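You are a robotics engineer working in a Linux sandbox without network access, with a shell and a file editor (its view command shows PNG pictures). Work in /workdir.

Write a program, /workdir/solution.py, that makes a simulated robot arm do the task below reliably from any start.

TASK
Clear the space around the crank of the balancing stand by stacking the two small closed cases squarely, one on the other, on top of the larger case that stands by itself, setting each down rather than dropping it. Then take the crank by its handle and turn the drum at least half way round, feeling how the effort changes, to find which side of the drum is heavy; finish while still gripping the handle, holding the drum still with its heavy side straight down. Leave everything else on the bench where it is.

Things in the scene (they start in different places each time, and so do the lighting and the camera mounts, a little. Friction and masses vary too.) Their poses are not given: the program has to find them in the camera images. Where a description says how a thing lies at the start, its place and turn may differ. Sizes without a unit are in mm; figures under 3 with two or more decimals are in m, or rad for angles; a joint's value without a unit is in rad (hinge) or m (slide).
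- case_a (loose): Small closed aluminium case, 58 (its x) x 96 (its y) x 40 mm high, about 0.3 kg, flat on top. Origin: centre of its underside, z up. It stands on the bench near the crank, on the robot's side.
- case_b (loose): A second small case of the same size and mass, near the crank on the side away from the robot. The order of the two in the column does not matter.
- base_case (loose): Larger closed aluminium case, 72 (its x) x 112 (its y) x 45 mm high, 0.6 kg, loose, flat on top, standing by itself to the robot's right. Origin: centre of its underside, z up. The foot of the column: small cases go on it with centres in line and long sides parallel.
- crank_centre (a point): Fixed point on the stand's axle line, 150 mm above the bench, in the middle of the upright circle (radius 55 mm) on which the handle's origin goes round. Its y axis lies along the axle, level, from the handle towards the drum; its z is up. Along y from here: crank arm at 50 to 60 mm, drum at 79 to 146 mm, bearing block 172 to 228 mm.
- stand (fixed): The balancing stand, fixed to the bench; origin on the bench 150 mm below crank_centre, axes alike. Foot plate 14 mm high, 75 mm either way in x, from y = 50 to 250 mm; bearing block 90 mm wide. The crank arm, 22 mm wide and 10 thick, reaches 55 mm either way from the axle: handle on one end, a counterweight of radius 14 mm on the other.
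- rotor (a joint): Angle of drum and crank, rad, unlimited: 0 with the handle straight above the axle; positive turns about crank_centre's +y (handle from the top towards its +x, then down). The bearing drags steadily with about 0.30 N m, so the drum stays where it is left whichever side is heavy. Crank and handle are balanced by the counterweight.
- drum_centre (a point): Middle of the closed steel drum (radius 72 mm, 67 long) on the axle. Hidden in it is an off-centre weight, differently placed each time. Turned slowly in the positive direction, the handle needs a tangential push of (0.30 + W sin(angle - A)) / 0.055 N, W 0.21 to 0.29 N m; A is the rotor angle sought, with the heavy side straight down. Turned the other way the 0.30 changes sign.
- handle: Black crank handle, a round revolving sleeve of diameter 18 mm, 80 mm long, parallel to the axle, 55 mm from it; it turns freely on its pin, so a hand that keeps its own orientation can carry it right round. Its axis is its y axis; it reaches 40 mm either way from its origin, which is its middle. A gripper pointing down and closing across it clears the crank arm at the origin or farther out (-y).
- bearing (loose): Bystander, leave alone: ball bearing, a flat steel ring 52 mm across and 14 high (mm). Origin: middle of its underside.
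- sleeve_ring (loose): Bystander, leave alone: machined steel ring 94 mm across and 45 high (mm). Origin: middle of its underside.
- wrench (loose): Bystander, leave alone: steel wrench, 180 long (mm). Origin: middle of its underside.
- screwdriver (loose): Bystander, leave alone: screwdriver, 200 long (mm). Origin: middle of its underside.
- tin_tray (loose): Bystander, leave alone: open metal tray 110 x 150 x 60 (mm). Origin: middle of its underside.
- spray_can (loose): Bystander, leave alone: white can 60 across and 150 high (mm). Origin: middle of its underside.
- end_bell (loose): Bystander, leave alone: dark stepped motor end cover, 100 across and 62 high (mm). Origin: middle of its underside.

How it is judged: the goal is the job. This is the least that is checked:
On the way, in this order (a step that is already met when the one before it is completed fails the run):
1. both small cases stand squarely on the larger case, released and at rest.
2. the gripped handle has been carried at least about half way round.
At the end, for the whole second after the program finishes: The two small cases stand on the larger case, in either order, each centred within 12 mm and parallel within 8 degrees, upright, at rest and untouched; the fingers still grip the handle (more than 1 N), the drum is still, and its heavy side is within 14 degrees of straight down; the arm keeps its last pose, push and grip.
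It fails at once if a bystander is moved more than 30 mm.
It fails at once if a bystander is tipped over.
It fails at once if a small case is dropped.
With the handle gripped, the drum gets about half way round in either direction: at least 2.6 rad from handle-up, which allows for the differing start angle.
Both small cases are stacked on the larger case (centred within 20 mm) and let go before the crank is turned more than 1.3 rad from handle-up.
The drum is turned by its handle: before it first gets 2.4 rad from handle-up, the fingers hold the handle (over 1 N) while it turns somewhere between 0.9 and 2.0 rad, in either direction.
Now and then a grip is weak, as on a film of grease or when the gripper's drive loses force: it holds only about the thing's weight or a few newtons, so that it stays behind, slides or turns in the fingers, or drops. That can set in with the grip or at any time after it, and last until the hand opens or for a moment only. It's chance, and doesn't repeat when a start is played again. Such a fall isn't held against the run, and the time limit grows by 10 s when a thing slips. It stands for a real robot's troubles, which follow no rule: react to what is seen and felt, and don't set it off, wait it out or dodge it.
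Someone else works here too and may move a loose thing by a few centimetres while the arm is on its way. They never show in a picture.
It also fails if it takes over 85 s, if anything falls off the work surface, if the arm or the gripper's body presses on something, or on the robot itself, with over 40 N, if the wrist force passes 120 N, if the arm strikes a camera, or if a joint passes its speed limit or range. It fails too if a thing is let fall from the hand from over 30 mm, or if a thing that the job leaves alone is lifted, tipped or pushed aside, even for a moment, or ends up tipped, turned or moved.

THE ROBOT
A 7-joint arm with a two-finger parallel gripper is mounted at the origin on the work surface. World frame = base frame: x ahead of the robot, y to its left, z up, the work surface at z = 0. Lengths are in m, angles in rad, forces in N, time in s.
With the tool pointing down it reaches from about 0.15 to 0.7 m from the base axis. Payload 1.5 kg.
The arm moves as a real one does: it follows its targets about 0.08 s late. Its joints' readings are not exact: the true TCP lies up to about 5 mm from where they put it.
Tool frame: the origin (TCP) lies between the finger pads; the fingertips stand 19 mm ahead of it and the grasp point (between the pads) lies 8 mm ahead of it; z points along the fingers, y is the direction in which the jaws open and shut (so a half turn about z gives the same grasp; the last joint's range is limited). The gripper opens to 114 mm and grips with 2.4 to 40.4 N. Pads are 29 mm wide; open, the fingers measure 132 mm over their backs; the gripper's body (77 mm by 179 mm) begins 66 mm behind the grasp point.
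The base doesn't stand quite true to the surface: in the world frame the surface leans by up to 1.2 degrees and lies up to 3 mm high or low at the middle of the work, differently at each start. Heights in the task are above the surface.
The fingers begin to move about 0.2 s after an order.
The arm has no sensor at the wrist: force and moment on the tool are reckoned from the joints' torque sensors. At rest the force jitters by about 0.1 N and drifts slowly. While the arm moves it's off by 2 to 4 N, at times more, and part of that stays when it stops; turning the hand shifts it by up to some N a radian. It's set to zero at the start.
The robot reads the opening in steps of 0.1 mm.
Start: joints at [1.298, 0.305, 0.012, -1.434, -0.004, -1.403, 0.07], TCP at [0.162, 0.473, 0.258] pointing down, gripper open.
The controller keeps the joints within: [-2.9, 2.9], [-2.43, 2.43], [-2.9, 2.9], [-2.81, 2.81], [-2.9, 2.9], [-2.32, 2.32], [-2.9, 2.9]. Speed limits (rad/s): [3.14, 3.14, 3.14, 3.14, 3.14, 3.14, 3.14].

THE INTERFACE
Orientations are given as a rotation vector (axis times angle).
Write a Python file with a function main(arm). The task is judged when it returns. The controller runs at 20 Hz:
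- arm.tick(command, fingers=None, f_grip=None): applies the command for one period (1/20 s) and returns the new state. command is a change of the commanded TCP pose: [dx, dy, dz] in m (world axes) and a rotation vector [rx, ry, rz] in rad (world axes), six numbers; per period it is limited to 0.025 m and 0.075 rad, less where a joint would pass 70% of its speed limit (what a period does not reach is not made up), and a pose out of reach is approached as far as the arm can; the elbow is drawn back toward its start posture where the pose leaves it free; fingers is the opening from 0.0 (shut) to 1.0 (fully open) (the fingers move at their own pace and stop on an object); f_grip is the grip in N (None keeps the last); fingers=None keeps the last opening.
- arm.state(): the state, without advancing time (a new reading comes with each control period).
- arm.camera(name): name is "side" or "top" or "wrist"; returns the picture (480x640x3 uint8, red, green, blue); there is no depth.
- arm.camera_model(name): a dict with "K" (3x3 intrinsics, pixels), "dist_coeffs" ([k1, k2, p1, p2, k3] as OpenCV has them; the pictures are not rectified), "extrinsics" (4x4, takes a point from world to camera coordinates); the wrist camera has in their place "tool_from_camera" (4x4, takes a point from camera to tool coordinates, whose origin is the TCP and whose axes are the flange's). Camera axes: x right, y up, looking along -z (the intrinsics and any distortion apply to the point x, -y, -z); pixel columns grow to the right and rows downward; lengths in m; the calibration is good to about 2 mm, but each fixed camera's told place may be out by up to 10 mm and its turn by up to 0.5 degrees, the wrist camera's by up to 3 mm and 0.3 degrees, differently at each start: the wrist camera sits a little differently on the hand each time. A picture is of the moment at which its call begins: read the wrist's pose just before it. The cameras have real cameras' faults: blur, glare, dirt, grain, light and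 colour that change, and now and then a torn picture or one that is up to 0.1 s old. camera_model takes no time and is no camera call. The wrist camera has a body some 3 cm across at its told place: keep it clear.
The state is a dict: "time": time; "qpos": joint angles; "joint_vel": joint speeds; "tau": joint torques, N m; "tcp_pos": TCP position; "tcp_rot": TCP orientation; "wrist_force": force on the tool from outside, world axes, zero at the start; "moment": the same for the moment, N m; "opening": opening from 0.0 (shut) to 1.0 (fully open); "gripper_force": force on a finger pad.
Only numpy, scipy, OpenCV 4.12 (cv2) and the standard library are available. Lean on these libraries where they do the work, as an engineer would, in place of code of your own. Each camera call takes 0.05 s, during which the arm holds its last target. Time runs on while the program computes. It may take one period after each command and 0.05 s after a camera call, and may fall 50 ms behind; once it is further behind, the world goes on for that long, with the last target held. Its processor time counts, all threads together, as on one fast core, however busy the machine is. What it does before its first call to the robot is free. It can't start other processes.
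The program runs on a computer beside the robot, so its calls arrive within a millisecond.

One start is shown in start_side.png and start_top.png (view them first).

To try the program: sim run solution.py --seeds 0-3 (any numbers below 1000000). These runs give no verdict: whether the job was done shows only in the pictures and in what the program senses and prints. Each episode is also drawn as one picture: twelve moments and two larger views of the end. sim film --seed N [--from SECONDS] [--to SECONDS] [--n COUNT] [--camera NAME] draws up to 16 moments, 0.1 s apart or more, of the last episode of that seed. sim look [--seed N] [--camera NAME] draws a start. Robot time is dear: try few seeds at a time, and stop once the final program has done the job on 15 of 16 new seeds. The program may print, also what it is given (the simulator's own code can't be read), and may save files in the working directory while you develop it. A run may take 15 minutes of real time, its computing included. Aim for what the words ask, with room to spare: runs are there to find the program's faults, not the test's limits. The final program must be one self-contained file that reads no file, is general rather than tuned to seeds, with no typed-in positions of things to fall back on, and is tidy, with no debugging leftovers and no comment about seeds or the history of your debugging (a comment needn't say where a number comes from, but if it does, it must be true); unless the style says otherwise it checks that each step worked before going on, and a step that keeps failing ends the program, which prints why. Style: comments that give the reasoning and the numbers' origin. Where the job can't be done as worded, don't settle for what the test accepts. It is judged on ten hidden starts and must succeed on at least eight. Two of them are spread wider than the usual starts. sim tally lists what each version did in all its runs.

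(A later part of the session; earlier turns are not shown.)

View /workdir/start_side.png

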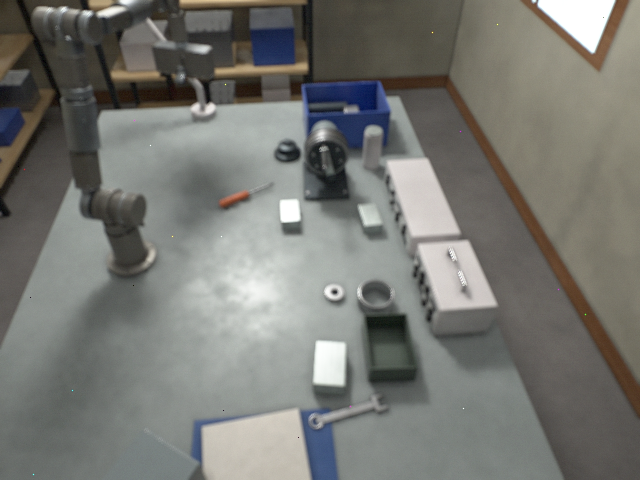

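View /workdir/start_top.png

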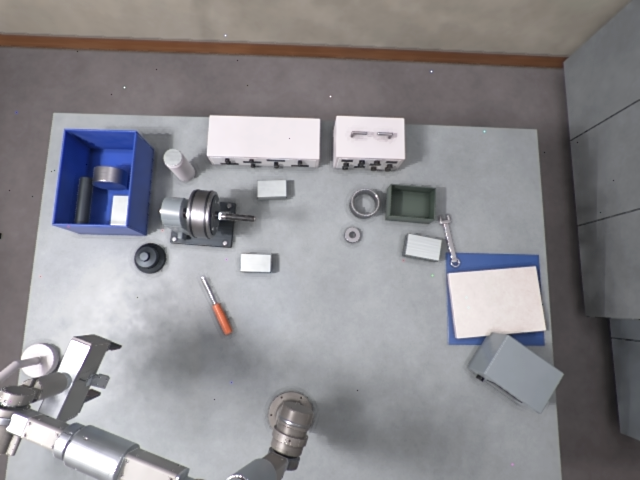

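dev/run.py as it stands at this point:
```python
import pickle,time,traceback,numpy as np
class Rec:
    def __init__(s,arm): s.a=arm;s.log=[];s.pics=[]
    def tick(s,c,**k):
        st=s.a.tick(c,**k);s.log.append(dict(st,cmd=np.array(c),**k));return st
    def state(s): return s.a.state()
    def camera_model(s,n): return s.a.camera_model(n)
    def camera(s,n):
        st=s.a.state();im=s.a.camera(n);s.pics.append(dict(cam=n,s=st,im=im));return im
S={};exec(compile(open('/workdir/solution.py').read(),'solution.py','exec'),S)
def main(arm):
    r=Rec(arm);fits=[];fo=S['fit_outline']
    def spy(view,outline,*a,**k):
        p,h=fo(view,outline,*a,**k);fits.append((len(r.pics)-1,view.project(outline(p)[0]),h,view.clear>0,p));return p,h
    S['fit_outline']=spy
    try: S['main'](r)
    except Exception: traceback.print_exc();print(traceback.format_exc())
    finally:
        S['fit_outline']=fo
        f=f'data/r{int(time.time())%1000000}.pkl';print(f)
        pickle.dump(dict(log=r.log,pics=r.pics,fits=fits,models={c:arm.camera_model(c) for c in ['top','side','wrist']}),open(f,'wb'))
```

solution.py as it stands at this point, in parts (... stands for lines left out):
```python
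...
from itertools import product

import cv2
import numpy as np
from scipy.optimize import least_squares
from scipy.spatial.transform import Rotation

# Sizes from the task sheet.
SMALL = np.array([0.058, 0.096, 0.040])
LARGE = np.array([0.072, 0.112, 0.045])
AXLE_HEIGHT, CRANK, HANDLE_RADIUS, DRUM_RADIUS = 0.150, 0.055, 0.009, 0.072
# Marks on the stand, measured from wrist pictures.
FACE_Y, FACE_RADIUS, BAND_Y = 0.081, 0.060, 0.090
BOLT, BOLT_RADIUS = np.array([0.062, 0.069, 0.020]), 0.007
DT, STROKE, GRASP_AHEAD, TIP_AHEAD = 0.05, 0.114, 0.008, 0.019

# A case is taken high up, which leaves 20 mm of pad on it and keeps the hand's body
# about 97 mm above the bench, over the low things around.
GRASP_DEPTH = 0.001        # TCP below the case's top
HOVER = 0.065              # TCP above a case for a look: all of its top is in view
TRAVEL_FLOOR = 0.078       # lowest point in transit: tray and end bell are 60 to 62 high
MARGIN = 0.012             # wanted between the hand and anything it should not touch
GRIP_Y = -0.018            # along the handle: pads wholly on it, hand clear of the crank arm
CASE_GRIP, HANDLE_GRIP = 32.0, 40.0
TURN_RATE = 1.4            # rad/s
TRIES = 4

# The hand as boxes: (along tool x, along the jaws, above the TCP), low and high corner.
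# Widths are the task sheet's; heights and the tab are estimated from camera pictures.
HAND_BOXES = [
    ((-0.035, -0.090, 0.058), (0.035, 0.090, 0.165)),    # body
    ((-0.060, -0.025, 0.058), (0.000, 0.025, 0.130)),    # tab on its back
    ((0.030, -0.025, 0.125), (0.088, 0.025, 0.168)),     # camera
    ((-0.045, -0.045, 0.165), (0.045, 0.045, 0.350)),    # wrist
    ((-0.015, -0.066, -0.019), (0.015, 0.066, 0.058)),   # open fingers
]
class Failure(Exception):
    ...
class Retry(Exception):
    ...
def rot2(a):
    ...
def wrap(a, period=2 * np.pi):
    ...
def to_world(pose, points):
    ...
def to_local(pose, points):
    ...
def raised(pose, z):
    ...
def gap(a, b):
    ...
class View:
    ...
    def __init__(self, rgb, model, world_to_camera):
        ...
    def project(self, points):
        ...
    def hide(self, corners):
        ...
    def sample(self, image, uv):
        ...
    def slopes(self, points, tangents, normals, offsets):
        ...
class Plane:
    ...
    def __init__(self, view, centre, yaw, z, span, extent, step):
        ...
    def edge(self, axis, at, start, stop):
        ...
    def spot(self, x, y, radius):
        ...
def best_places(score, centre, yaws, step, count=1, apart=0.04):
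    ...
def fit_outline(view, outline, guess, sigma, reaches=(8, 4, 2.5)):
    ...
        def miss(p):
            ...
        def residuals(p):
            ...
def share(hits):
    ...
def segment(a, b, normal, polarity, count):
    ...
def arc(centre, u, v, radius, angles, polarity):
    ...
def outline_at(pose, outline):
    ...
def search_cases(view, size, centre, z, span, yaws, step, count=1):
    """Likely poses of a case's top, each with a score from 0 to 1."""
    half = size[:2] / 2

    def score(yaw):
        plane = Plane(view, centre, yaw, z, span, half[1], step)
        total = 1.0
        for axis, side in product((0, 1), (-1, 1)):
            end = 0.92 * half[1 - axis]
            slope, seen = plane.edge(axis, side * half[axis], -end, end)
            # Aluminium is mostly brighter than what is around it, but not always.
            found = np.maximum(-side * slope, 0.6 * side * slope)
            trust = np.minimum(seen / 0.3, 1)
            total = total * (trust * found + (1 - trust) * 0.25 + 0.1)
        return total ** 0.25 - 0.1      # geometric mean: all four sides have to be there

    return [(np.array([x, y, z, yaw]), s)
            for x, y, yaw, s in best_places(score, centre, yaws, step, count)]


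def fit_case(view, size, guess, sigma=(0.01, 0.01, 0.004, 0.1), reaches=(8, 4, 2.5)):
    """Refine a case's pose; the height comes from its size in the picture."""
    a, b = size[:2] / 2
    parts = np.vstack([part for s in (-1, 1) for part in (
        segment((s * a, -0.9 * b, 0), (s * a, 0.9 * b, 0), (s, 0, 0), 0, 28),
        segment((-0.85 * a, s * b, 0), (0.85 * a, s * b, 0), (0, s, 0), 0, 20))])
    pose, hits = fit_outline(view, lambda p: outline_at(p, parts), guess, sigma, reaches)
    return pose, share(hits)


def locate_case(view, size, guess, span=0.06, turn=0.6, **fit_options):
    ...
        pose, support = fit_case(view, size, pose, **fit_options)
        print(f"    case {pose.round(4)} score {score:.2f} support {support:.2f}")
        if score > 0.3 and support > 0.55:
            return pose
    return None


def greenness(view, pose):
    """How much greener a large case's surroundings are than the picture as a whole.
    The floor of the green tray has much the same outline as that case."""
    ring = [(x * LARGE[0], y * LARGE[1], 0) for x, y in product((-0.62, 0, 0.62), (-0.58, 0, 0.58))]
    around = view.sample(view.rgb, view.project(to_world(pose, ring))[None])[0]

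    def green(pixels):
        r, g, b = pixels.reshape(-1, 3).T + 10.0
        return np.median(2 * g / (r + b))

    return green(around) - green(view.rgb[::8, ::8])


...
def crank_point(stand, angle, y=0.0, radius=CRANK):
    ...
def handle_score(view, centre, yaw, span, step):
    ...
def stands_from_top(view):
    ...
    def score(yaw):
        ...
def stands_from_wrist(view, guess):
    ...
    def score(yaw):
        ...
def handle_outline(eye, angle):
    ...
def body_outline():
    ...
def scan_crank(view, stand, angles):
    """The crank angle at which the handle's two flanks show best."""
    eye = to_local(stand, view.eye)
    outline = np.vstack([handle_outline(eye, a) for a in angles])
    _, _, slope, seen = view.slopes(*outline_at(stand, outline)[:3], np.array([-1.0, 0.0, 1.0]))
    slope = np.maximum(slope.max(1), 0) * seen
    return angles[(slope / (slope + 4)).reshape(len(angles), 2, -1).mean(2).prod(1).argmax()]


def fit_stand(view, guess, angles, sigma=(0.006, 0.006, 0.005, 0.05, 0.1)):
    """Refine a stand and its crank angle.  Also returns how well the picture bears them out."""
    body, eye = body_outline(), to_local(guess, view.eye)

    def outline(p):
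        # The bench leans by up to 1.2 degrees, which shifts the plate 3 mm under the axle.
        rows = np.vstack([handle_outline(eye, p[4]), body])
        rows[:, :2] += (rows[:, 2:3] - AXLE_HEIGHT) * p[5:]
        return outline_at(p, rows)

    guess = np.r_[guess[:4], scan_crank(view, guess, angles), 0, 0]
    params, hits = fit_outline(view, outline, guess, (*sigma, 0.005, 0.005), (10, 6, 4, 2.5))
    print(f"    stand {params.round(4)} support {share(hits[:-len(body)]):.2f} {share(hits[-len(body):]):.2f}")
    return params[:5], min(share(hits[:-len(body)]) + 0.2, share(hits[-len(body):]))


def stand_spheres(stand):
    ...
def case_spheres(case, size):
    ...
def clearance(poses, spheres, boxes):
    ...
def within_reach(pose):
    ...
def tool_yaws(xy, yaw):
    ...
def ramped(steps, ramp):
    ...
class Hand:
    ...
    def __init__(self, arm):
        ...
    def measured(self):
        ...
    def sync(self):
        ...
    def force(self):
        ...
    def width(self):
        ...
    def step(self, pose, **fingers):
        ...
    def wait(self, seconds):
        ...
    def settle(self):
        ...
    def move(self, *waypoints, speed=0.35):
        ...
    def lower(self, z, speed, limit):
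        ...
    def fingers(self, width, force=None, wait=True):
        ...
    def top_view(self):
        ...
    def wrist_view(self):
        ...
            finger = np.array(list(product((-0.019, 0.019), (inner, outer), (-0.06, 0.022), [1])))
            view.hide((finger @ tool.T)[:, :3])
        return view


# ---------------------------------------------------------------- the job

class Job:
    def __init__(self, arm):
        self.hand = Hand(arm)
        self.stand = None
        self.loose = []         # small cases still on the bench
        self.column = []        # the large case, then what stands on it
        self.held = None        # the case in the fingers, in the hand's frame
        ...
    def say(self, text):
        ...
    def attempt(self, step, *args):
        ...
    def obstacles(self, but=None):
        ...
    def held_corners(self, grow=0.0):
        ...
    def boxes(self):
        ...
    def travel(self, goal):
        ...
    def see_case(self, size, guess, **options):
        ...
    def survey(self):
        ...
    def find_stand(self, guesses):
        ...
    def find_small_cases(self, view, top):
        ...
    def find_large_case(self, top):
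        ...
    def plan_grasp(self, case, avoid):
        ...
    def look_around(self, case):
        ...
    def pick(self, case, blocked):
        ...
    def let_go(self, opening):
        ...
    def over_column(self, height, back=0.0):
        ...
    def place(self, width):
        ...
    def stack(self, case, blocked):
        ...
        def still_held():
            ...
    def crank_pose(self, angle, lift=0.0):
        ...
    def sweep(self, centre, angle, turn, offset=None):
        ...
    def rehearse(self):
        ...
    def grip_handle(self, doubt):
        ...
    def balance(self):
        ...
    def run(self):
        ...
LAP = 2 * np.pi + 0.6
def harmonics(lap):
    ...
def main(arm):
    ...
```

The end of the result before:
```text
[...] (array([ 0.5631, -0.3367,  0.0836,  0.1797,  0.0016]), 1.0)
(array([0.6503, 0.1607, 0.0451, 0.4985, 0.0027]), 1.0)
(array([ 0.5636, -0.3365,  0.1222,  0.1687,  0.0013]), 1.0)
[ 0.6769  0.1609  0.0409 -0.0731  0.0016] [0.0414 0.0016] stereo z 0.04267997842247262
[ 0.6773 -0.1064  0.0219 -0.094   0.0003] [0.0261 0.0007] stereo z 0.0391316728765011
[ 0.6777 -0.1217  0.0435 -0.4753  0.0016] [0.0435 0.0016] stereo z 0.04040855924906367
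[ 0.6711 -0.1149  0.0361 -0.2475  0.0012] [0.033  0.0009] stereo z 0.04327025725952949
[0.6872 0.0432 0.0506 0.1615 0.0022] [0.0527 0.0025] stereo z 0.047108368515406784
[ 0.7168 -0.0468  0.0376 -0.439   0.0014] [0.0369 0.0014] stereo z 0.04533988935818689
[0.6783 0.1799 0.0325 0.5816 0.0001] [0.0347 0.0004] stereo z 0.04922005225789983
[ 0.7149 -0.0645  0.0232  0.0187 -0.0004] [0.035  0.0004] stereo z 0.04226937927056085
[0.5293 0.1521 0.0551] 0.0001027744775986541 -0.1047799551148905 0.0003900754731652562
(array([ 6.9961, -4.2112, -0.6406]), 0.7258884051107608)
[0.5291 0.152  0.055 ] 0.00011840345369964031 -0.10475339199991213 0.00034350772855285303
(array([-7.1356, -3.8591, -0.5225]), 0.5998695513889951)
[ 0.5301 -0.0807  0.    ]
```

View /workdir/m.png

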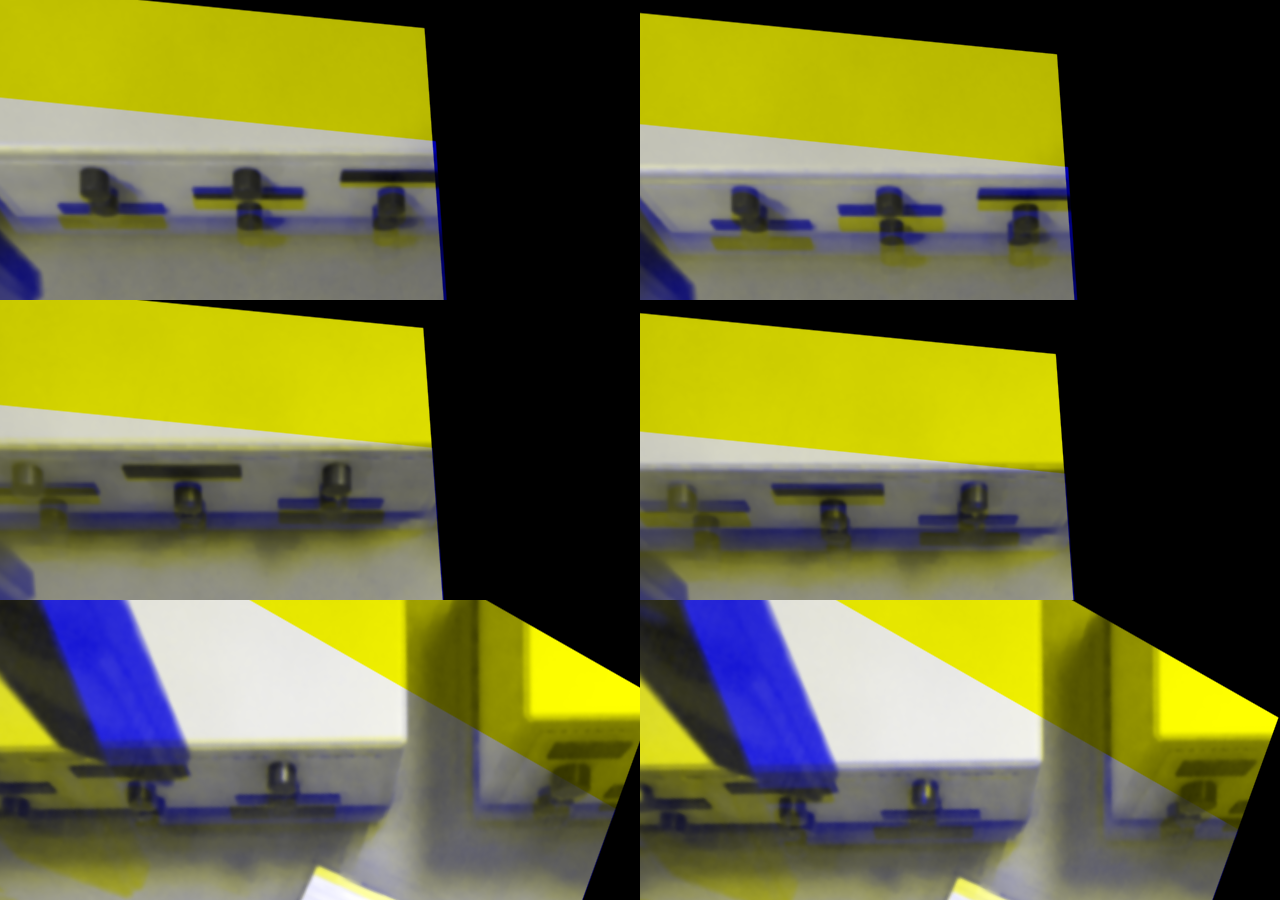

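```bash
cd /workdir; cat > dev/ed.py <<'E'
s=open('/workdir/solution.py').read()
def rep(a,b):
    global s
    assert s.count(a)==1,(s.count(a),a); s=s.replace(a,b)
def between(a,b,new):
    global s
    i=s.index(a);j=s.index(b,i);s=s[:i]+new+s[j:]
def save(): open('/workdir/solution.py','w').write(s)
E
cd dev; python3 - <<'E'
from ed import *
between('# Sizes from the task sheet.','# A case is taken','''# From the task sheet.
SMALL = np.array([0.058, 0.096, 0.040])
LARGE = np.array([0.072, 0.112, 0.045])
AXLE_HEIGHT, CRANK, HANDLE_RADIUS, DRUM_RADIUS = 0.150, 0.055, 0.009, 0.072
DT, STROKE, GRASP_AHEAD, TIP_AHEAD = 0.05, 0.114, 0.008, 0.019

# Measured from wrist pictures: the drum's dark face and first dark band, the foot plate's
# front bolts, and how far inside a case's rounded edge its bright top ends.
FACE_Y, FACE_RADIUS, BAND_Y = 0.082, 0.0606, 0.0885
BOLT, BOLT_RADIUS = np.array([0.0625, 0.069, 0.020]), 0.0067
ROUNDING = 0.0016

''')
rep("TURN_RATE = 1.4            # rad/s\n","""TURN_RATE = 1.5            # rad/s; with both directions averaged, drag cancels at any speed
LAP = 2 * np.pi + 0.6      # a full turn at even speed, plus the ramps
""")
rep("    half = size[:2] / 2\n\n    def score","    half = size[:2] / 2 - ROUNDING\n\n    def score")
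between('def fit_case(','def greenness','''def fit_case(view, size, guess, height_doubt=0.004):
    """Refine a case's pose; its height comes from its size in the picture.
    Also returns the share of its outline that lies on edges."""
    a, b = size[:2] / 2 - ROUNDING
    outline = np.vstack([part for s in (-1, 1) for part in (
        segment((s * a, -0.9 * b, 0), (s * a, 0.9 * b, 0), (s, 0, 0), 0, 28),
        segment((-0.85 * a, s * b, 0), (0.85 * a, s * b, 0), (0, s, 0), 0, 20))])
    pose, hits = fit_outline(view, lambda p: outline_at(p, outline), guess, (0.01, 0.01, height_doubt, 0.1))
    return pose, share(hits)


def locate_case(view, size, guess, span=0.06, turn=0.6, height_doubt=0.004, least=0.3):
    """The case within `span` and `turn` of `guess` in a wrist picture, or None."""
    yaws = guess[3] + np.arange(-turn, turn + 0.01, 0.05)
    for pose, score in search_cases(view, size, guess[:2], guess[2], span, yaws, 0.0017):
        pose, support = fit_case(view, size, pose, height_doubt)
        print(f"    case {pose.round(4)} score {score:.2f} support {support:.2f}")
        if score > least and support > 0.5:
            return pose
    return None


def case_corners(case, grow=0.0):
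    a, b = SMALL[:2] / 2 + grow
    return to_world(case, list(product((-a, a), (-b, b), (-SMALL[2], 0))))


''')
rep('''def fit_stand(view, guess, angles, sigma=(0.006, 0.006, 0.005, 0.05, 0.1)):''','''def fit_stand(view, guess):''')
rep('''    guess = np.r_[guess[:4], scan_crank(view, guess, angles), 0, 0]
    params, hits = fit_outline(view, outline, guess, (*sigma, 0.005, 0.005), (10, 6, 4, 2.5))''','''    # The crank starts with its handle more or less up.
    guess = np.r_[guess[:4], scan_crank(view, guess, np.arange(-0.9, 0.9, 0.02)), 0, 0]
    params, hits = fit_outline(view, outline, guess, (0.006, 0.006, 0.005, 0.05, 0.1, 0.005, 0.005), (10, 6, 4, 2.5))''')
rep("slope = np.maximum(slope.max(1), 0) * seen","slope = np.maximum(slope.mean(1), 0) * seen")
between('class Job:','def main(','''def harmonics(angles, forces):
    """Fit k + s sin(angle) + c cos(angle) to the tangential part of forces given in the
    crank's plane as (level, up).  Returns [k, s, c] and the scatter about the fit."""
    tangential = forces[:, 0] * np.cos(angles) - forces[:, 1] * np.sin(angles)
    basis = np.c_[np.ones(len(angles)), np.sin(angles), np.cos(angles)]
    wave = np.linalg.lstsq(basis, tangential, rcond=None)[0]
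    return wave, float(np.std(tangential - basis @ wave))


def heavy_angle(wave):
    """The A of W sin(angle - A) = s sin(angle) + c cos(angle)."""
    return float(np.arctan2(-wave[2], wave[1]))


class Circle:
    """The TCP going round an upright circle like the handle's, the hand not turning.

    Positions and forces in the circle's plane are (level, up) pairs.  `centre` and
    `angle` belong to the commanded path; `hub` is the centre of the measured one."""

    def __init__(self, hand, yaw, angle):
        self.hand, self.angle = hand, angle
        self.axes = np.array([[np.cos(yaw), np.sin(yaw), 0], [0, 0, 1]])
        self.centre = hand.pose[:3] - self.spoke(angle)
        self.hub = self.axes @ self.centre

    def spoke(self, angle):
        return CRANK * np.array([np.sin(angle), np.cos(angle)]) @ self.axes

    def position(self):
        return self.axes @ self.hand.state["tcp_pos"]

    def angle_of(self, positions):
        return np.arctan2(*(positions - self.hub).T)

    def stray(self, positions):
        return np.linalg.norm(positions - self.hub, axis=-1) - CRANK

    def turn(self, by, offset=None):
        """Go round by an angle; return the positions and forces of the part at full speed,
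        in which the drum's inertia plays no part.

        Given the force sensor's `offset`, the path gives way to radial and axial force,
        and so settles onto the crank's own circle."""
        hand, rows = self.hand, []
        shares = ramped(abs(by) / TURN_RATE / DT, 9)
        for part in np.r_[shares, np.zeros(3)]:
            self.angle += part * by
            hand.step(np.r_[self.centre + self.spoke(self.angle), hand.pose[3]])
            if part > 0.99 * shares.max():
                rows.append((self.position(), self.axes @ hand.force))
            if offset is not None:
                load = hand.force - offset
                # Turning takes 11 N at most, and the camera places the circle within a few mm.
                if np.linalg.norm(load) > 32 or abs(self.stray(self.position())) > 0.009:
                    raise Retry("the hand has left the crank's circle")
                tangent = self.spoke(self.angle_of(self.position()) + np.pi / 2) / CRANK
                self.centre += GIVE * (load - (load @ tangent) * tangent)
        return np.array(rows).transpose(1, 0, 2)

    def lap(self, sense, offset=None):
        """Make a full turn.  Returns the force's harmonics over it, their scatter, and
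        the farthest that the path strayed from a true circle."""
        positions, forces = self.turn(sense * LAP, offset)

        def strays(hub):
            return np.linalg.norm(positions - hub, axis=1) - CRANK

        self.hub = least_squares(strays, self.hub).x
        return *harmonics(self.angle_of(positions), forces), abs(self.stray(positions)).max()

    def relax(self, offset):
        """Give way in every direction, so that no push is left to make the drum creep."""
        for _ in range(6):
            self.centre += 1.5 * GIVE * (self.hand.force - offset)
            self.hand.step(np.r_[self.centre + self.spoke(self.angle), self.hand.pose[3]])


class Job:
    def __init__(self, arm):
        self.hand = Hand(arm)
        self.stand = None
        self.loose = []         # small cases neither in the hand nor stacked
        self.column = []        # the large case, then what stands on it
        self.held = None        # the case in the fingers, in the hand's frame
        self.idle = {}          # force harmonics in free air, by sense of turning
        self.offset = None      # the force sensor's mean reading in free air
        self.effort = {}        # harmonics of the push on the handle, by sense of turning

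    def say(self, text):
        print(f"{self.hand.state['time']:5.1f} s  {text}")

    def attempt(self, step, *args):
        """Run a step until it works; end the job if it keeps failing."""
        for _ in range(TRIES):
            try:
                return step(*args)
            except Retry as trouble:
                self.say(f"{step.__name__}: {trouble}")
                reason = trouble
        raise Failure(f"{step.__name__} failed {TRIES} times; the last time, {reason}")

    # ---- getting about

    def obstacles(self, but=None):
        cases = [(c, SMALL) for c in self.loose + self.column[1:]] + [(c, LARGE) for c in self.column[:1]]
        return np.vstack([stand_spheres(self.stand)] + [case_spheres(c, s) for c, s in cases if c is not but])

    def boxes(self):
        if self.held is None:
            return HAND_BOXES
        corners = case_corners(self.held)
        return HAND_BOXES + [(corners.min(0), corners.max(0))]

    def routes(self, start, goal, floor):
        """Simple routes, quickest first.  They stay above `floor` except straight over
        either end, and may back away from the crank, along the axle, at either end."""
        away = np.r_[rot2(self.stand[3]) @ [0, -1], 0, 0]
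        backs, level = (0, 0.05, 0.11), max(start[2], goal[2], floor)
        vias = [[raised(start, level), raised(goal, level)]]
        for rise, back0, back1 in product((0, 0.04, 0.09, 0.18), backs, backs):
            first, last = (raised(p, max(p[2], floor + rise)) for p in (start, goal))
            vias.append([first, first + back0 * away, last + back1 * away, last])
        routes = [np.array([start, *map(within_reach, v), goal]) for v in vias]

        def length(route):      # a corner takes about as long as 4 cm
            legs = np.linalg.norm(np.diff(route[:, :3], axis=0), axis=1)
            return np.sum(legs + 0.04 * (legs > 0.005))

        return sorted(routes, key=length)

    def travel(self, goal):
        """Go to `goal` by the quickest route that clears everything known."""
        hand, goal = self.hand, within_reach(goal)
        spheres, boxes = self.obstacles(), self.boxes()
        floor = self.stand[2] + TRAVEL_FLOOR - min(low[2] for low, _ in boxes)
        wanted = min(1.5 * MARGIN, clearance([hand.pose, goal], spheres, boxes) - 0.003)
        for route in self.routes(hand.pose, goal, floor):
            legs = (np.linspace(a, b, 2 + int(np.linalg.norm((b - a) * [1, 1, 1, 0.1]) / 0.02))
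                    for a, b in zip(route, route[1:]) if (a != b).any())
            if all(clearance(leg, spheres, boxes) > wanted for leg in legs):
                hand.move(*route[1:], speed=0.4 if self.held is None else 0.3)
                if np.linalg.norm((hand.pose - goal) * [1, 1, 1, 0.1]) > 0.008:   # a joint was at its speed limit
                    hand.move(goal)
                return
        raise Failure("no clear way for the hand")

    def let_go(self, opening):
        """Open the fingers where they are and rise clear of what they held."""
        hand = self.hand
        hand.watch = self.held = None
        hand.fingers(opening)
        hand.sync()
        hand.move(within_reach(hand.pose + [0, 0, HOVER, 0]), speed=0.25)

    def see_case(self, size, guess, **options):
        """Find a case from where the hand is, with a second picture if the first fails."""
        for _ in range(2):
            view = self.hand.wrist_view()
            if self.held is not None:
                view.hide(to_world(self.hand.measured(), case_corners(self.held, 0.003)))
            case = locate_case(view, size, guess, **options)
            if case is not None:
                return case
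        return None

    # ---- survey

    def over_crank(self, x=0.0):
        """From here the camera, over the handle's tip, takes in the stand and both small cases."""
        return np.r_[to_world(self.stand, (x, 0.035, 0.31)), self.stand[3] - np.pi / 2]

    def find_stand(self, top):
        """Set self.stand, and return the wrist picture that showed it."""
        guesses = stands_from_top(top)
        for _ in range(TRIES + 1):
            if not guesses:
                break
            self.stand = guess = guesses.pop(0)
            self.travel(self.over_crank())
            stand, support = None, 0
            for _ in range(2):
                view = self.hand.wrist_view()
                for near in stands_from_wrist(view, guess):
                    if support < 0.72:
                        stand, support = max((stand, support), fit_stand(view, near), key=lambda f: f[1])
                if support > 0.6:
                    break
            if support > 0.45 and (gap(stand, guess) > 0.035 or abs(stand[3] - guess[3]) > 0.2):
                guesses.insert(0, stand)    # seen from aside: look again from straight above
            elif support > 0.5:
                self.stand = stand
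                self.say(f"stand at {stand[:3].round(3)}, turned {stand[3]:.2f}, crank at {stand[4]:.2f}")
                return view
        raise Failure("can't find the stand")

    def find_small_cases(self, view, top):
        """One case lies on each side of the crank; either camera may show it better."""
        for side in (-1, 1):
            centre = to_world(self.stand, (side * 0.14, -0.03, SMALL[2]))
            found = search_cases(view, SMALL, centre[:2], centre[2], 0.09, ALL_YAWS, 0.002)
            if not found or found[0][1] < 0.55:
                found += search_cases(top, SMALL, centre[:2], centre[2], 0.11, ALL_YAWS, 0.003)
            case, score = max(found, key=lambda f: f[1], default=(None, 0))
            if score < 0.3:
                raise Failure("can't find a small case beside the crank")
            self.loose.append(case)
            self.say(f"small case at {case.round(3)}")

    def large_case_guesses(self, top):
        """Places to check for the large case, on the robot's right: the top camera's best
        and then, should glare have washed it out, what the wrist camera sees from high up."""

        def ranked(view, centre, span, step):
            found = search_cases(view, LARGE, centre, self.stand[2] + LARGE[2], span, ALL_YAWS, step, 8)
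            found = [(p, s - 0.4 * (greenness(view, p) > 0.06)) for p, s in found
                     if 0.2 < np.hypot(*p[:2]) < 0.82 and all(gap(p, c) > 0.06 for c in self.loose)]
            return [p for p, s in sorted(found, key=lambda f: -f[1])[:2] if s > 0.45]

        yield from ranked(top, np.array([0.5, -0.27]), 0.29, 0.0035)
        for y in (-0.17, -0.33):
            self.travel(np.array([0.52, y, 0.36, -np.pi / 2]))
            view = self.hand.wrist_view()
            yield from ranked(view, view.eye[:2], 0.25, 0.0025)

    def find_large_case(self, top):
        for guess in self.large_case_guesses(top):
            # High enough to pass over any bystander, should the guess be wrong.
            self.travel(np.r_[guess[:2], 0.19, tool_yaws(guess, guess[3] + np.pi / 2)[0]])
            case = self.see_case(LARGE, guess, span=0.07, least=0.4)
            if case is not None and abs(case[2] - guess[2]) < 0.02:
                self.column = [case]
                self.say(f"large case at {case.round(3)}")
                return
        raise Failure("can't find the large case")

    # ---- stacking

    def plan_grasp(self, case, blocked):
        """The TCP pose, opening and gripped width with which to take a case.

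        Across the case is best, as it leaves the fingers room to spare.  Where the handle
        leans over, the hand comes down to one side and the closing fingers draw the case
        across.  Failing that, or if that way has proved `blocked`, it spans the length."""
        spheres, options = self.obstacles(but=case), []
        for lengthwise in (0, 1):
            width = SMALL[lengthwise]
            yaws = tool_yaws(case, case[3] + (0 if lengthwise else np.pi / 2))
            shifts = product([0] if lengthwise else np.arange(-0.02, 0.021, 0.005), (-0.012, 0, 0.012))
            for (rank, yaw), (across, along) in product(enumerate(yaws), shifts):
                pose = np.r_[case[:2] + rot2(yaw) @ [along, across], case[2] - GRASP_DEPTH, yaw]
                cost = (abs(across) + 2 * abs(along) + 0.05 * lengthwise + 0.03 * rank
                        + 0.04 * blocked.count(width) + 10 * gap(pose, within_reach(pose)))
                options.append((cost, pose, min(width + 2 * abs(across) + 0.024, STROKE), width))
        best, lowest = None, np.inf
        for cost, pose, opening, width in sorted(options, key=lambda o: o[0]):
            if cost < lowest:
                room = clearance(np.linspace(pose, pose + [0, 0, 0.09, 0], 5), spheres, HAND_BOXES)
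                cost += 4 * max(MARGIN - room, 0)
                if room > 0 and cost < lowest:
                    best, lowest, rr = (pose, opening, width), cost, room
        if best is None:
            raise Failure("no room for the hand at a small case")
        print(f"    grasp {best[0].round(3)} opening {best[1]:.3f} room {rr:.3f}")
        return best

    def look_around(self, case):
        """Find a small case again, after it fell or was moved out of the close view."""
        self.hand.fingers(STROKE, wait=False)
        known = [c for c in self.loose + self.column if c is not case]
        top, yaw = self.column[-1], self.hand.pose[3]
        for shift in (0.0, 0.08, -0.08):
            self.travel(np.r_[case[:2] + rot2(yaw) @ [shift, 0], 0.29, yaw])
            view = self.hand.wrist_view()
            found = search_cases(view, SMALL, case[:2], self.stand[2] + SMALL[2], 0.16, ALL_YAWS, 0.002, 4)
            # It may have come down on the column.
            found += search_cases(view, SMALL, top[:2], top[2] + SMALL[2], 0.05, ALL_YAWS, 0.002)
            for near, score in sorted(found, key=lambda f: -f[1]):
                pose, support = fit_case(view, SMALL, near)
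                print(f"    candidate {pose.round(3)} {score:.2f} {support:.2f}")
                if (score > 0.45 and support > 0.6 and abs(pose[2] - near[2]) < 0.025
                        and all(np.linalg.norm(pose[:3] - c[:3]) > 0.025 for c in known)):
                    # From this high the size tells the height less well than what it stands on.
                    case[:] = raised(pose, near[2])
                    return
        raise Failure("a small case is lost, or no longer stands upright")

    def pick(self, case, blocked):
        """Grip a case and return the gripped width."""
        hand = self.hand
        # Someone may have moved the case, so look from just above until it is where expected.
        for _ in range(TRIES):
            grasp, opening, width = self.plan_grasp(case, blocked)
            hand.fingers(max(opening, 0.1), wait=False)
            self.travel(raised(grasp, case[2] + HOVER))
            seen = self.see_case(SMALL, case)
            if seen is None:
                self.look_around(case)
                continue
            # The height from its size is good to some 4 mm, about as good as the one expected.
            moved, case[:] = gap(seen, case), raised(seen, (seen[2] + case[2]) / 2)
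            grasp, opening, width = self.plan_grasp(case, blocked)
            if moved < 0.015 and gap(grasp, hand.pose) < 0.02 and abs(grasp[3] - hand.pose[3]) < 0.3:
                break
        else:
            raise Retry("there is no steady view of the case")
        hand.fingers(opening, wait=False)
        hand.move(raised(grasp, case[2] + TIP_AHEAD + 0.014), speed=0.15)
        if hand.lower(grasp[2], lambda z: 0.06, 7.0) and hand.measured()[2] > grasp[2] + 0.007:
            blocked.append(width)
            hand.move(raised(hand.pose, case[2] + HOVER))
            raise Retry("the hand met something on the way down")
        hand.fingers(0.0, CASE_GRIP)
        if abs(hand.width - width) > 0.005 or hand.state["gripper_force"] < 0.5 * CASE_GRIP:
            trouble = f"the grip is poor: {hand.width * 1e3:.0f} mm, {hand.state['gripper_force']:.0f} N"
            self.let_go(max(opening, 0.1))
            raise Retry(trouble)
        # The pads have centred the case and squared it up; its place along them is as seen.
        hand.sync()
        along, _, height = to_local(hand.pose, case[:3])
        self.held = np.array([along, 0.0, height, np.pi / 2 if width == SMALL[0] else 0.0])
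        return width

    def over_column(self, height, back=0.0):
        """The TCP pose that holds the case `height` above its place on the column and,
        where there is room, `back` behind it as the camera sees it."""
        top, options = self.column[-1], []
        spheres = self.obstacles(but=top)
        # Aim between the large case and the one on it, so that errors are shared out.
        centre = np.mean([c[:2] for c in self.column], 0)
        turn = top[3] + np.mean([wrap(c[3] - top[3], np.pi) for c in self.column])
        for yaw in tool_yaws(top, turn - self.held[3]):
            pose = np.r_[centre - rot2(yaw) @ self.held[:2], top[2] + SMALL[2] - self.held[2], yaw]
            room = clearance([pose, pose + [0, 0, 0.04, 0]], spheres, HAND_BOXES)
            options.append((room < 0.003, abs(yaw - self.hand.pose[3]), pose))
        pose = min(options, key=lambda o: o[:2])[2] + [0, 0, height, 0]
        for shift in np.linspace(back, 0, 5):
            shifted = pose - np.r_[rot2(pose[3]) @ [shift, 0], 0, 0]
            if clearance(shifted, spheres, HAND_BOXES) > MARGIN:
                return shifted
        return pose

    def column_seen_at(self, seen):
        """Follow the column if someone has moved it; return how far it went."""
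        top = self.column[-1].copy()
        moved, turned = gap(seen, top), wrap(seen[3] - top[3], np.pi)
        if moved > 0.004 or abs(turned) > 0.05:     # less is within the doubt of a partial view
            self.say(f"the column is {moved * 1e3:.0f} mm from where it was")
            for case in self.column:
                case[:2] = seen[:2] + rot2(turned) @ (case[:2] - top[:2])
                case[3] += turned
        return moved

    def place(self, width):
        """Set the held case down on the column and return where it should be."""
        hand, top = self.hand, self.column[-1]
        size = SMALL if len(self.column) > 1 else LARGE
        # Hanging back lets the camera see past the held case to one half of the column;
        # from higher and farther back it sees all of it.
        seen = None
        for height, back in ((0.035, 0.04), (0.09, 0.10)) * 2:
            self.travel(self.over_column(height, back))
            seen = self.see_case(size, top, span=0.07, height_doubt=0.0005)
            if seen is not None and self.column_seen_at(seen) < 0.012:
                break
        if seen is None:
            raise Failure("can't see the column to stack on")
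        target = self.over_column(0.0)
        above = raised(target, target[2] + 0.028)
        if gap(hand.pose, target) > 0.05:
            self.travel(above)
        hand.move(above, speed=0.15)
        if gap(hand.pose, target) > 0.002:
            hand.move(above)
        # Heights are known to some 5 mm.  If nothing is felt 12 mm past the expected one,
        # the case is down all the same and has slid in the fingers.
        felt = hand.lower(target[2] - 0.012, lambda z: 0.04 if z > target[2] + 0.009 else 0.018, 3.5)
        self.say(f"set down {(hand.measured()[2] - target[2]) * 1e3:+.0f} mm from the expected height"
                 + ("" if felt else ", unfelt"))
        placed = np.r_[to_world(hand.measured(), self.held[:3])[:2], top[2] + SMALL[2], target[3] + self.held[3]]
        self.let_go(max(width + 0.03, 0.1))
        return placed

    def stack(self, case, blocked):
        """Put one case on the column and check that it stands there squarely."""
        hand = self.hand
        width = self.pick(case, blocked)
        self.loose = [c for c in self.loose if c is not case]

        def still_held():
            if hand.width < width - 0.008:
                raise Retry("the case has slipped out of the fingers")

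        hand.watch, seen = still_held, None
        try:
            case[:] = self.place(width)
            seen = self.see_case(SMALL, case, span=0.03, turn=0.3)
        except Retry as trouble:
            self.say(trouble)
            case[:2] = hand.measured()[:2]
            hand.watch = self.held = None
            hand.settle()
        if seen is None:
            self.look_around(case)
        else:
            case[:] = raised(seen, (seen[2] + case[2]) / 2)
        # Had the column been moved at the last moment, it would show beside the case.
        top, view = self.column[-1], hand.wrist_view()
        view.hide(case_corners(case, 0.003))
        beside = locate_case(view, SMALL if len(self.column) > 1 else LARGE, top, height_doubt=0.0005, least=0.5)
        if beside is not None and gap(beside, top) > 0.012:
            self.column_seen_at(beside)
        off = max(gap(case, c) for c in self.column)
        askew = np.degrees(max(abs(wrap(case[3] - c[3], np.pi)) for c in self.column))
        report = f"the case stands {off * 1e3:.1f} mm and {askew:.1f} degrees off the column"
        # Two thirds of what is allowed, which leaves the rest for the camera's error.
        if off > 0.008 or askew > 5.3 or abs(case[2] - top[2] - SMALL[2]) > 0.015:
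            self.loose.append(case)
            raise Retry(report)
        self.column.append(case)
        self.say(report)

    # ---- cranking

    def crank_pose(self, angle):
        return np.r_[crank_point(self.stand, angle, GRIP_Y) + [0, 0, GRASP_AHEAD], self.stand[3] - np.pi / 2]

    def sight_handle(self):
        """Update the crank angle.  From above, a handle at the side hardly shows its
        height, so lines of sight are taken from two places and crossed."""
        self.hand.fingers(STROKE, wait=False)
        eyes, sights = [], []
        for x in (0.04, -0.07):
            self.travel(self.over_crank(x))
            view = self.hand.wrist_view()
            angle = scan_crank(view, self.stand, self.stand[4] + np.arange(-np.pi, np.pi, 0.015))
            eyes.append(to_local(self.stand, view.eye)[::2] - [0, AXLE_HEIGHT])
            sights.append(CRANK * np.array([np.sin(angle), np.cos(angle)]) - eyes[-1])
        handle = eyes[0] + sights[0] * np.linalg.lstsq(np.c_[sights[0], -sights[1]], eyes[1] - eyes[0], rcond=None)[0][0]
        print(f"    handle {handle.round(4)} r {np.hypot(*handle):.4f} angle {np.arctan2(*handle):.3f} was {self.stand[4]:.3f}")
        if abs(np.hypot(*handle) - CRANK) > 0.01:
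            raise Retry("the handle can't be made out")
        self.stand[4] = np.arctan2(*handle)

    def rehearse(self):
        """Learn what the force sensor reads with nothing held, on a circle each way.

        A steady offset of the sensor, projected on the tangent, is a sine of the crank
        angle just as the drum's weight is, and it is as large.  It depends on how the hand
        is turned, so the circles are made with the hand turned as it will be, above the
        handle and drawn in towards the base to stay well within reach."""
        start = self.crank_pose(np.pi)
        start[2] += 2 * CRANK + HANDLE_RADIUS + TIP_AHEAD - GRASP_AHEAD + 0.025
        start[:2] *= min(1.0, 0.56 / np.hypot(*start[:2]))
        self.travel(start)
        circle = Circle(self.hand, self.stand[3], np.pi)
        readings = []
        self.hand.watch = lambda: readings.append(self.hand.force)
        self.idle = {sense: circle.lap(sense)[0] for sense in (1, -1)}
        self.offset = np.mean(readings, 0)
        self.hand.watch = None
        self.hand.settle()
        print("    idle", np.round(list(self.idle.values()), 2).tolist(), self.offset.round(2))

    def grip_handle(self):
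        hand, grip = self.hand, self.crank_pose(self.stand[4])
        hand.fingers(0.05, wait=False)
        above = raised(grip, grip[2] + 0.032)
        hand.move(raised(grip, max(hand.pose[2] - 0.01, self.crank_pose(0)[2] + 0.04)), above, speed=0.2)
        if gap(hand.pose, grip) > 0.002:
            hand.move(above)
        if hand.lower(grip[2], lambda z: 0.06, 7.0):
            raise Retry("the hand met something on the way down")
        hand.fingers(0.0, HANDLE_GRIP)
        hand.sync()

        def still_held():
            if abs(hand.width - 2 * HANDLE_RADIUS) > 0.003 or hand.state["gripper_force"] < 0.3 * HANDLE_GRIP:
                raise Retry(f"the grip is poor: {hand.width * 1e3:.0f} mm, {hand.state['gripper_force']:.0f} N")

        still_held()
        hand.watch = still_held

    def weigh(self, circle):
        """Turn the drum once each way and return the angle with its heavy side down.

        Laps made with an earlier grip still count, but each grip needs one of its own,
        as that is what places the circle it runs on."""
        senses = [s for s in (1, -1) if s not in self.effort] or [1]
        for sense in senses:
            wave, scatter, stray = circle.lap(sense, self.offset)
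            effort = self.idle[sense] - wave        # the sensor reads the handle's push on the hand
            self.say(f"lap: drag {abs(effort[0]) * CRANK:.2f} N m, imbalance {np.hypot(*effort[1:]) * CRANK:.2f} N m,"
                     f" heavy side down at {np.degrees(heavy_angle(effort)):.0f} degrees")
            print(f"    scatter {scatter:.2f} stray {stray * 1e3:.2f} centre {((circle.axes @ circle.centre - circle.hub) * 1e3).round(1)} hub {((circle.hub - circle.axes @ crank_point(self.stand, 0, 0, 0)) * 1e3).round(1)}")
            if stray > SLIP:
                raise Retry("the handle has slipped in the fingers")
            # Expected: 0.30 N m of drag and 0.21 to 0.29 N m of imbalance.
            if scatter > 1.6 or sense * effort[0] * CRANK < 0.12 or not 0.12 < np.hypot(*effort[1:]) * CRANK < 0.42:
                raise Retry("the effort isn't that of the drum")
            self.effort[sense] = effort
            if self.hand.state["time"] > 74:        # no time for a second lap; one is good enough
                break
        if len(self.effort) == 2 and abs(wrap(np.subtract(*map(heavy_angle, self.effort.values())))) > 0.5:
            self.effort = {}
            raise Retry("the two laps disagree")
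        return heavy_angle(np.mean(list(self.effort.values()), 0))

    def stop_at(self, circle, heavy):
        """Bring the drum to rest at this angle."""
        hand, still_held = self.hand, self.hand.watch

        def still_on_circle():
            still_held()
            if abs(circle.stray(circle.position())) > SLIP:
                raise Retry("the handle has slipped in the fingers")

        def error():
            return wrap(heavy - circle.angle_of(circle.position()))

        hand.watch = still_on_circle
        for _ in range(3):      # the arm yields to the drag and stops a little short
            if abs(error()) > np.radians(2):
                circle.turn(error(), self.offset)
        circle.relax(self.offset)
        hand.wait(0.3)
        before = circle.position()
        hand.wait(0.3)
        if abs(error()) > np.radians(5) or np.linalg.norm(circle.position() - before) > 0.001:
            raise Retry("the drum hasn't come to rest in the right place")
        self.say(f"holding the drum {np.degrees(error()):+.1f} degrees from {np.degrees(heavy):.0f}, heavy side down")

    def balance(self):
        self.sight_handle()
        if not self.idle:
            self.rehearse()
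        try:
            self.grip_handle()
            circle = Circle(self.hand, self.stand[3], self.stand[4])
            self.stop_at(circle, self.weigh(circle))
        except Retry:
            offset = to_local(self.stand, self.hand.measured()[:3])
            self.stand[4] = np.arctan2(offset[0], offset[2] - AXLE_HEIGHT - GRASP_AHEAD)
            self.let_go(0.06)
            raise

    def run(self):
        top = self.hand.top_view()
        self.find_small_cases(self.find_stand(top), top)
        self.find_large_case(top)
        # The case nearer the column goes first, while the column is still low.
        for case in sorted(self.loose, key=lambda c: gap(c, self.column[0])):
            self.attempt(self.stack, case, [])
        self.attempt(self.balance)


''')
rep("TRIES = 4\n","""GIVE = 5e-5                # m/N a period: a sixth of the error at the arm's 3 N/mm or so
SLIP = 0.0012              # a firmly held handle keeps the TCP far closer than this to a circle
ALL_YAWS = np.radians(np.arange(-90, 90, 4))
TRIES = 4
""")
save()
E
cd ..; sim run dev/run.py --seeds 5,14,25
```

```text
seed 5: ran (65.38 s, 0.92 s of it while the program computed)
  peaks (forces smoothed over 0.04 s; joint_speed as a share of its limit): {'wrist_N': 14.78, 'joint_speed': 0.4}
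  printed:
        stand [ 5.542e-01  1.806e-01 -3.000e-04  5.420e-02  2.971e-01 -4.600e-03
     -8.900e-03] support 0.60 0.93
      3.5 s  stand at [ 0.554  0.181 -0.   ], turned 0.05, crank at 0.30
      3.5 s  small case at [ 0.43   0.12   0.04  -0.175]
      3.5 s  small case at [ 0.678  0.161  0.04  -0.035]
        case [ 0.6051 -0.2376  0.0391  0.1727] score 0.74 support 1.00
      6.0 s  large case at [ 0.605 -0.238  0.039  0.173]
        grasp [ 0.43   0.12   0.039 -1.745] opening 0.082 room 0.039
        case [ 0.4293  0.1205  0.0395 -0.1622] score 0.83 support 1.00
        grasp [ 0.429  0.121  0.039 -1.733] opening 0.082 room 0.040
        case [ 0.6059 -0.2383  0.0389  0.1631] score 0.57 support 1.00
     14.8 s  set down -0 mm from the expected height
        case [ 0.6024 -0.2399  0.0787  0.18  ] score 0.80 support 0.95
        case [ 0.6097 -0.2386  0.0391  0.2376] score 0.34 support 0.75
     16.5 s  the case stands 3.5 mm and 0.4 degrees off the column
        grasp [ 0.688  0.16   0.039 -1.606] opening 0.102 room 0.016
        case [ 0.6753  0.1605  0.04   -0.0712] score 0.80 support 1.00
        grasp [ 0.685  0.16   0.039 -1.642] opening 0.102 room 0.012
     21.5 s  the case has slipped out of the fingers
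        candidate [ 0.682  0.16   0.04  -0.076] 0.81 1.00
        case [ 0.5238 -0.2699  0.0789 -0.42  ] score 0.25 support 0.00
     23.1 s  stack: the case stands 407.7 mm and 14.7 degrees off the column
        grasp [ 0.687  0.16   0.039 -1.647] opening 0.092 room 0.013
        case [ 0.6806  0.1599  0.0402 -0.0797] score 0.82 support 1.00
        grasp [ 0.686  0.16   0.039 -1.651] opening 0.092 room 0.012
        case [ 0.6028 -0.2404  0.0787  0.1764] score 0.58 support 1.00
     32.1 s  set down -1 mm from the expected height
        case [ 0.6011 -0.2395  0.1192  0.1893] score 0.79 support 0.93
        case [ 0.6123 -0.2469  0.0789  0.1701] score 0.34 support 0.92
     33.9 s  the case stands 4.4 mm and 1.0 degrees off the column
        handle [0.0161 0.056 ] r 0.0583 angle 0.280 was 0.297
        idle [[-1.9, -0.56, 2.25], [1.56, -0.07, 2.14]] [ 2.45 -3.94  0.21]
     55.8 s  lap: drag 0.27 N m, imbalance 0.22 N m, heavy side down at -130 degrees
        scatter 0.58 stray 0.16 centre [ 6.2 -4.6] hub [1.5 7.6]
     60.9 s  lap: drag 0.31 N m, imbalance 0.20 N m, heavy side down at -128 degrees
        scatter 0.63 stray 0.24 centre [-3.3 -4.6] hub [1.6 7.5]
     64.1 s  holding the drum +0.2 degrees from -129, heavy side down
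    data/r215154.pkl
seed 14: ran (59.59 s, 0.59 s of it while the program computed)
  peaks (forces smoothed over 0.04 s; joint_speed as a share of its limit): {'wrist_N': 15.53, 'joint_speed': 0.48}
  printed:
        stand [ 0.6086  0.0443 -0.0007 -0.3083  0.0603 -0.0159  0.0099] support 0.97 0.96
      3.7 s  stand at [ 0.609  0.044 -0.001], turned -0.31, crank at 0.06
      3.7 s  small case at [ 0.482  0.042  0.039 -0.035]
      3.7 s  small case at [ 0.716 -0.048  0.039 -0.454]
        case [ 0.3805 -0.2312  0.0436 -0.2412] score 0.76 support 1.00
      6.1 s  large case at [ 0.38  -0.231  0.044 -0.241]
        grasp [ 0.482  0.042  0.038 -1.606] opening 0.082 room 0.020
        case [ 0.4782  0.0421  0.0369 -0.0504] score 0.71 support 1.00
        grasp [ 0.478  0.042  0.037 -1.621] opening 0.082 room 0.024
        case [ 0.3807 -0.2308  0.0441 -0.249 ] score 0.52 support 1.00
     13.8 s  set down +1 mm from the expected height
        case [ 0.3795 -0.2314  0.0837 -0.2252] score 0.67 support 0.93
        case [ 0.3788 -0.2309  0.0436 -0.2473] score 0.35 support 1.00
     15.6 s  the case stands 1.1 mm and 0.9 degrees off the column
        grasp [ 0.716 -0.048  0.038 -2.025] opening 0.082 room 0.029
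        case [ 0.7129 -0.0487  0.041  -0.4416] score 0.72 support 1.00
        grasp [ 0.713 -0.049  0.039 -2.012] opening 0.082 room 0.026
        case [ 0.3782 -0.2325  0.0841 -0.2388] score 0.55 support 1.00
     24.6 s  set down -1 mm from the expected height
        case [ 0.3771 -0.23    0.1239 -0.2104] score 0.66 support 0.91
        case [ 0.3814 -0.2421  0.0837 -0.2534] score 0.33 support 1.00
     26.4 s  the case stands 3.6 mm and 1.8 degrees off the column
        handle [0.0026 0.0625] r 0.0625 angle 0.042 was 0.060
        idle [[-1.43, 0.81, 0.37], [1.67, 0.72, 0.26]] [ 0.61  0.95 -0.6 ]
     48.4 s  lap: drag 0.31 N m, imbalance 0.22 N m, heavy side down at -171 degrees
        scatter 0.57 stray 0.19 centre [ 5.  -4.5] hub [0.3 7. ]
     53.5 s  lap: drag 0.30 N m, imbalance 0.21 N m, heavy side down at -172 degrees
        scatter 0.57 stray 0.20 centre [-3.  -4.7] hub [0.4 6.9]
     58.3 s  holding the drum +1.9 degrees from -171, heavy side down
    data/r215129.pkl
seed 25: ran (57.09 s, 0.64 s of it while the program computed)
  peaks (forces smoothed over 0.04 s; joint_speed as a share of its limit): {'wrist_N': 13.28, 'joint_speed': 0.47}
  printed:
        stand [ 0.5955 -0.1316 -0.0011 -0.4529 -0.2552  0.0006  0.017 ] support 0.90 0.94
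      3.8 s  stand at [ 0.595 -0.132 -0.001], turned -0.45, crank at -0.26
      3.8 s  small case at [ 0.453 -0.134  0.039 -0.314]
      3.8 s  small case at [ 0.678 -0.243  0.039 -0.244]
        case [ 0.5459 -0.2479  0.0448  0.0491] score 0.81 support 1.00
      6.0 s  large case at [ 0.546 -0.248  0.045  0.049]
        grasp [ 0.678 -0.243  0.038 -1.815] opening 0.082 room 0.028
        case [ 0.6739 -0.2408  0.0377 -0.2359] score 0.76 support 1.00
        grasp [ 0.674 -0.241  0.037 -1.807] opening 0.082 room 0.025
        case [ 0.5463 -0.248   0.0448  0.0275] score 0.37 support 1.00
     13.7 s  set down +1 mm from the expected height
        case [ 0.5469 -0.2476  0.0856  0.0502] score 0.64 support 0.90
        case [ 0.5476 -0.2477  0.0448  0.03  ] score 0.35 support 1.00
     15.4 s  the case stands 1.0 mm and 0.1 degrees off the column
        grasp [ 0.453 -0.134  0.038 -1.885] opening 0.082 room 0.012
        case [ 0.4506 -0.1317  0.0402 -0.3028] score 0.82 support 1.00
        grasp [ 0.451 -0.132  0.039 -1.874] opening 0.082 room 0.015
        case [ 0.5491 -0.2577  0.0852  0.0289] score 0.34 support 0.96
     21.4 s  the column is 10 mm from where it was
     23.2 s  set down -1 mm from the expected height
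        case [ 0.5512 -0.2596  0.1245  0.0356] score 0.71 support 1.00
        case [ 0.5511 -0.2666  0.0852  0.025 ] score 0.28 support 1.00
     25.0 s  the case stands 3.4 mm and 0.4 degrees off the column
        handle [-0.0141  0.0568] r 0.0585 angle -0.243 was -0.255
        idle [[-1.53, -1.27, -0.91], [1.62, -1.48, -0.71]] [-0.7   0.6   1.34]
     46.4 s  lap: drag 0.32 N m, imbalance 0.22 N m, heavy side down at 167 degrees
        scatter 0.77 stray 0.14 centre [-1.  -4.7] hub [-1.8  6.4]
     51.6 s  lap: drag 0.32 N m, imbalance 0.25 N m, heavy side down at 172 degrees
        scatter 0.78 stray 0.16 centre [-6.  -7.9] hub [-1.7  6.4]
     55.8 s  holding the drum -1.5 degrees from 169, heavy side down
    data/r215128.pkl
seed 5 drawn, picture: /workdir/pics/film_16_5.png
seed 14 drawn, picture: /workdir/pics/film_16_14.png
seed 25 drawn, picture: /workdir/pics/film_16_25.png
3 run
```

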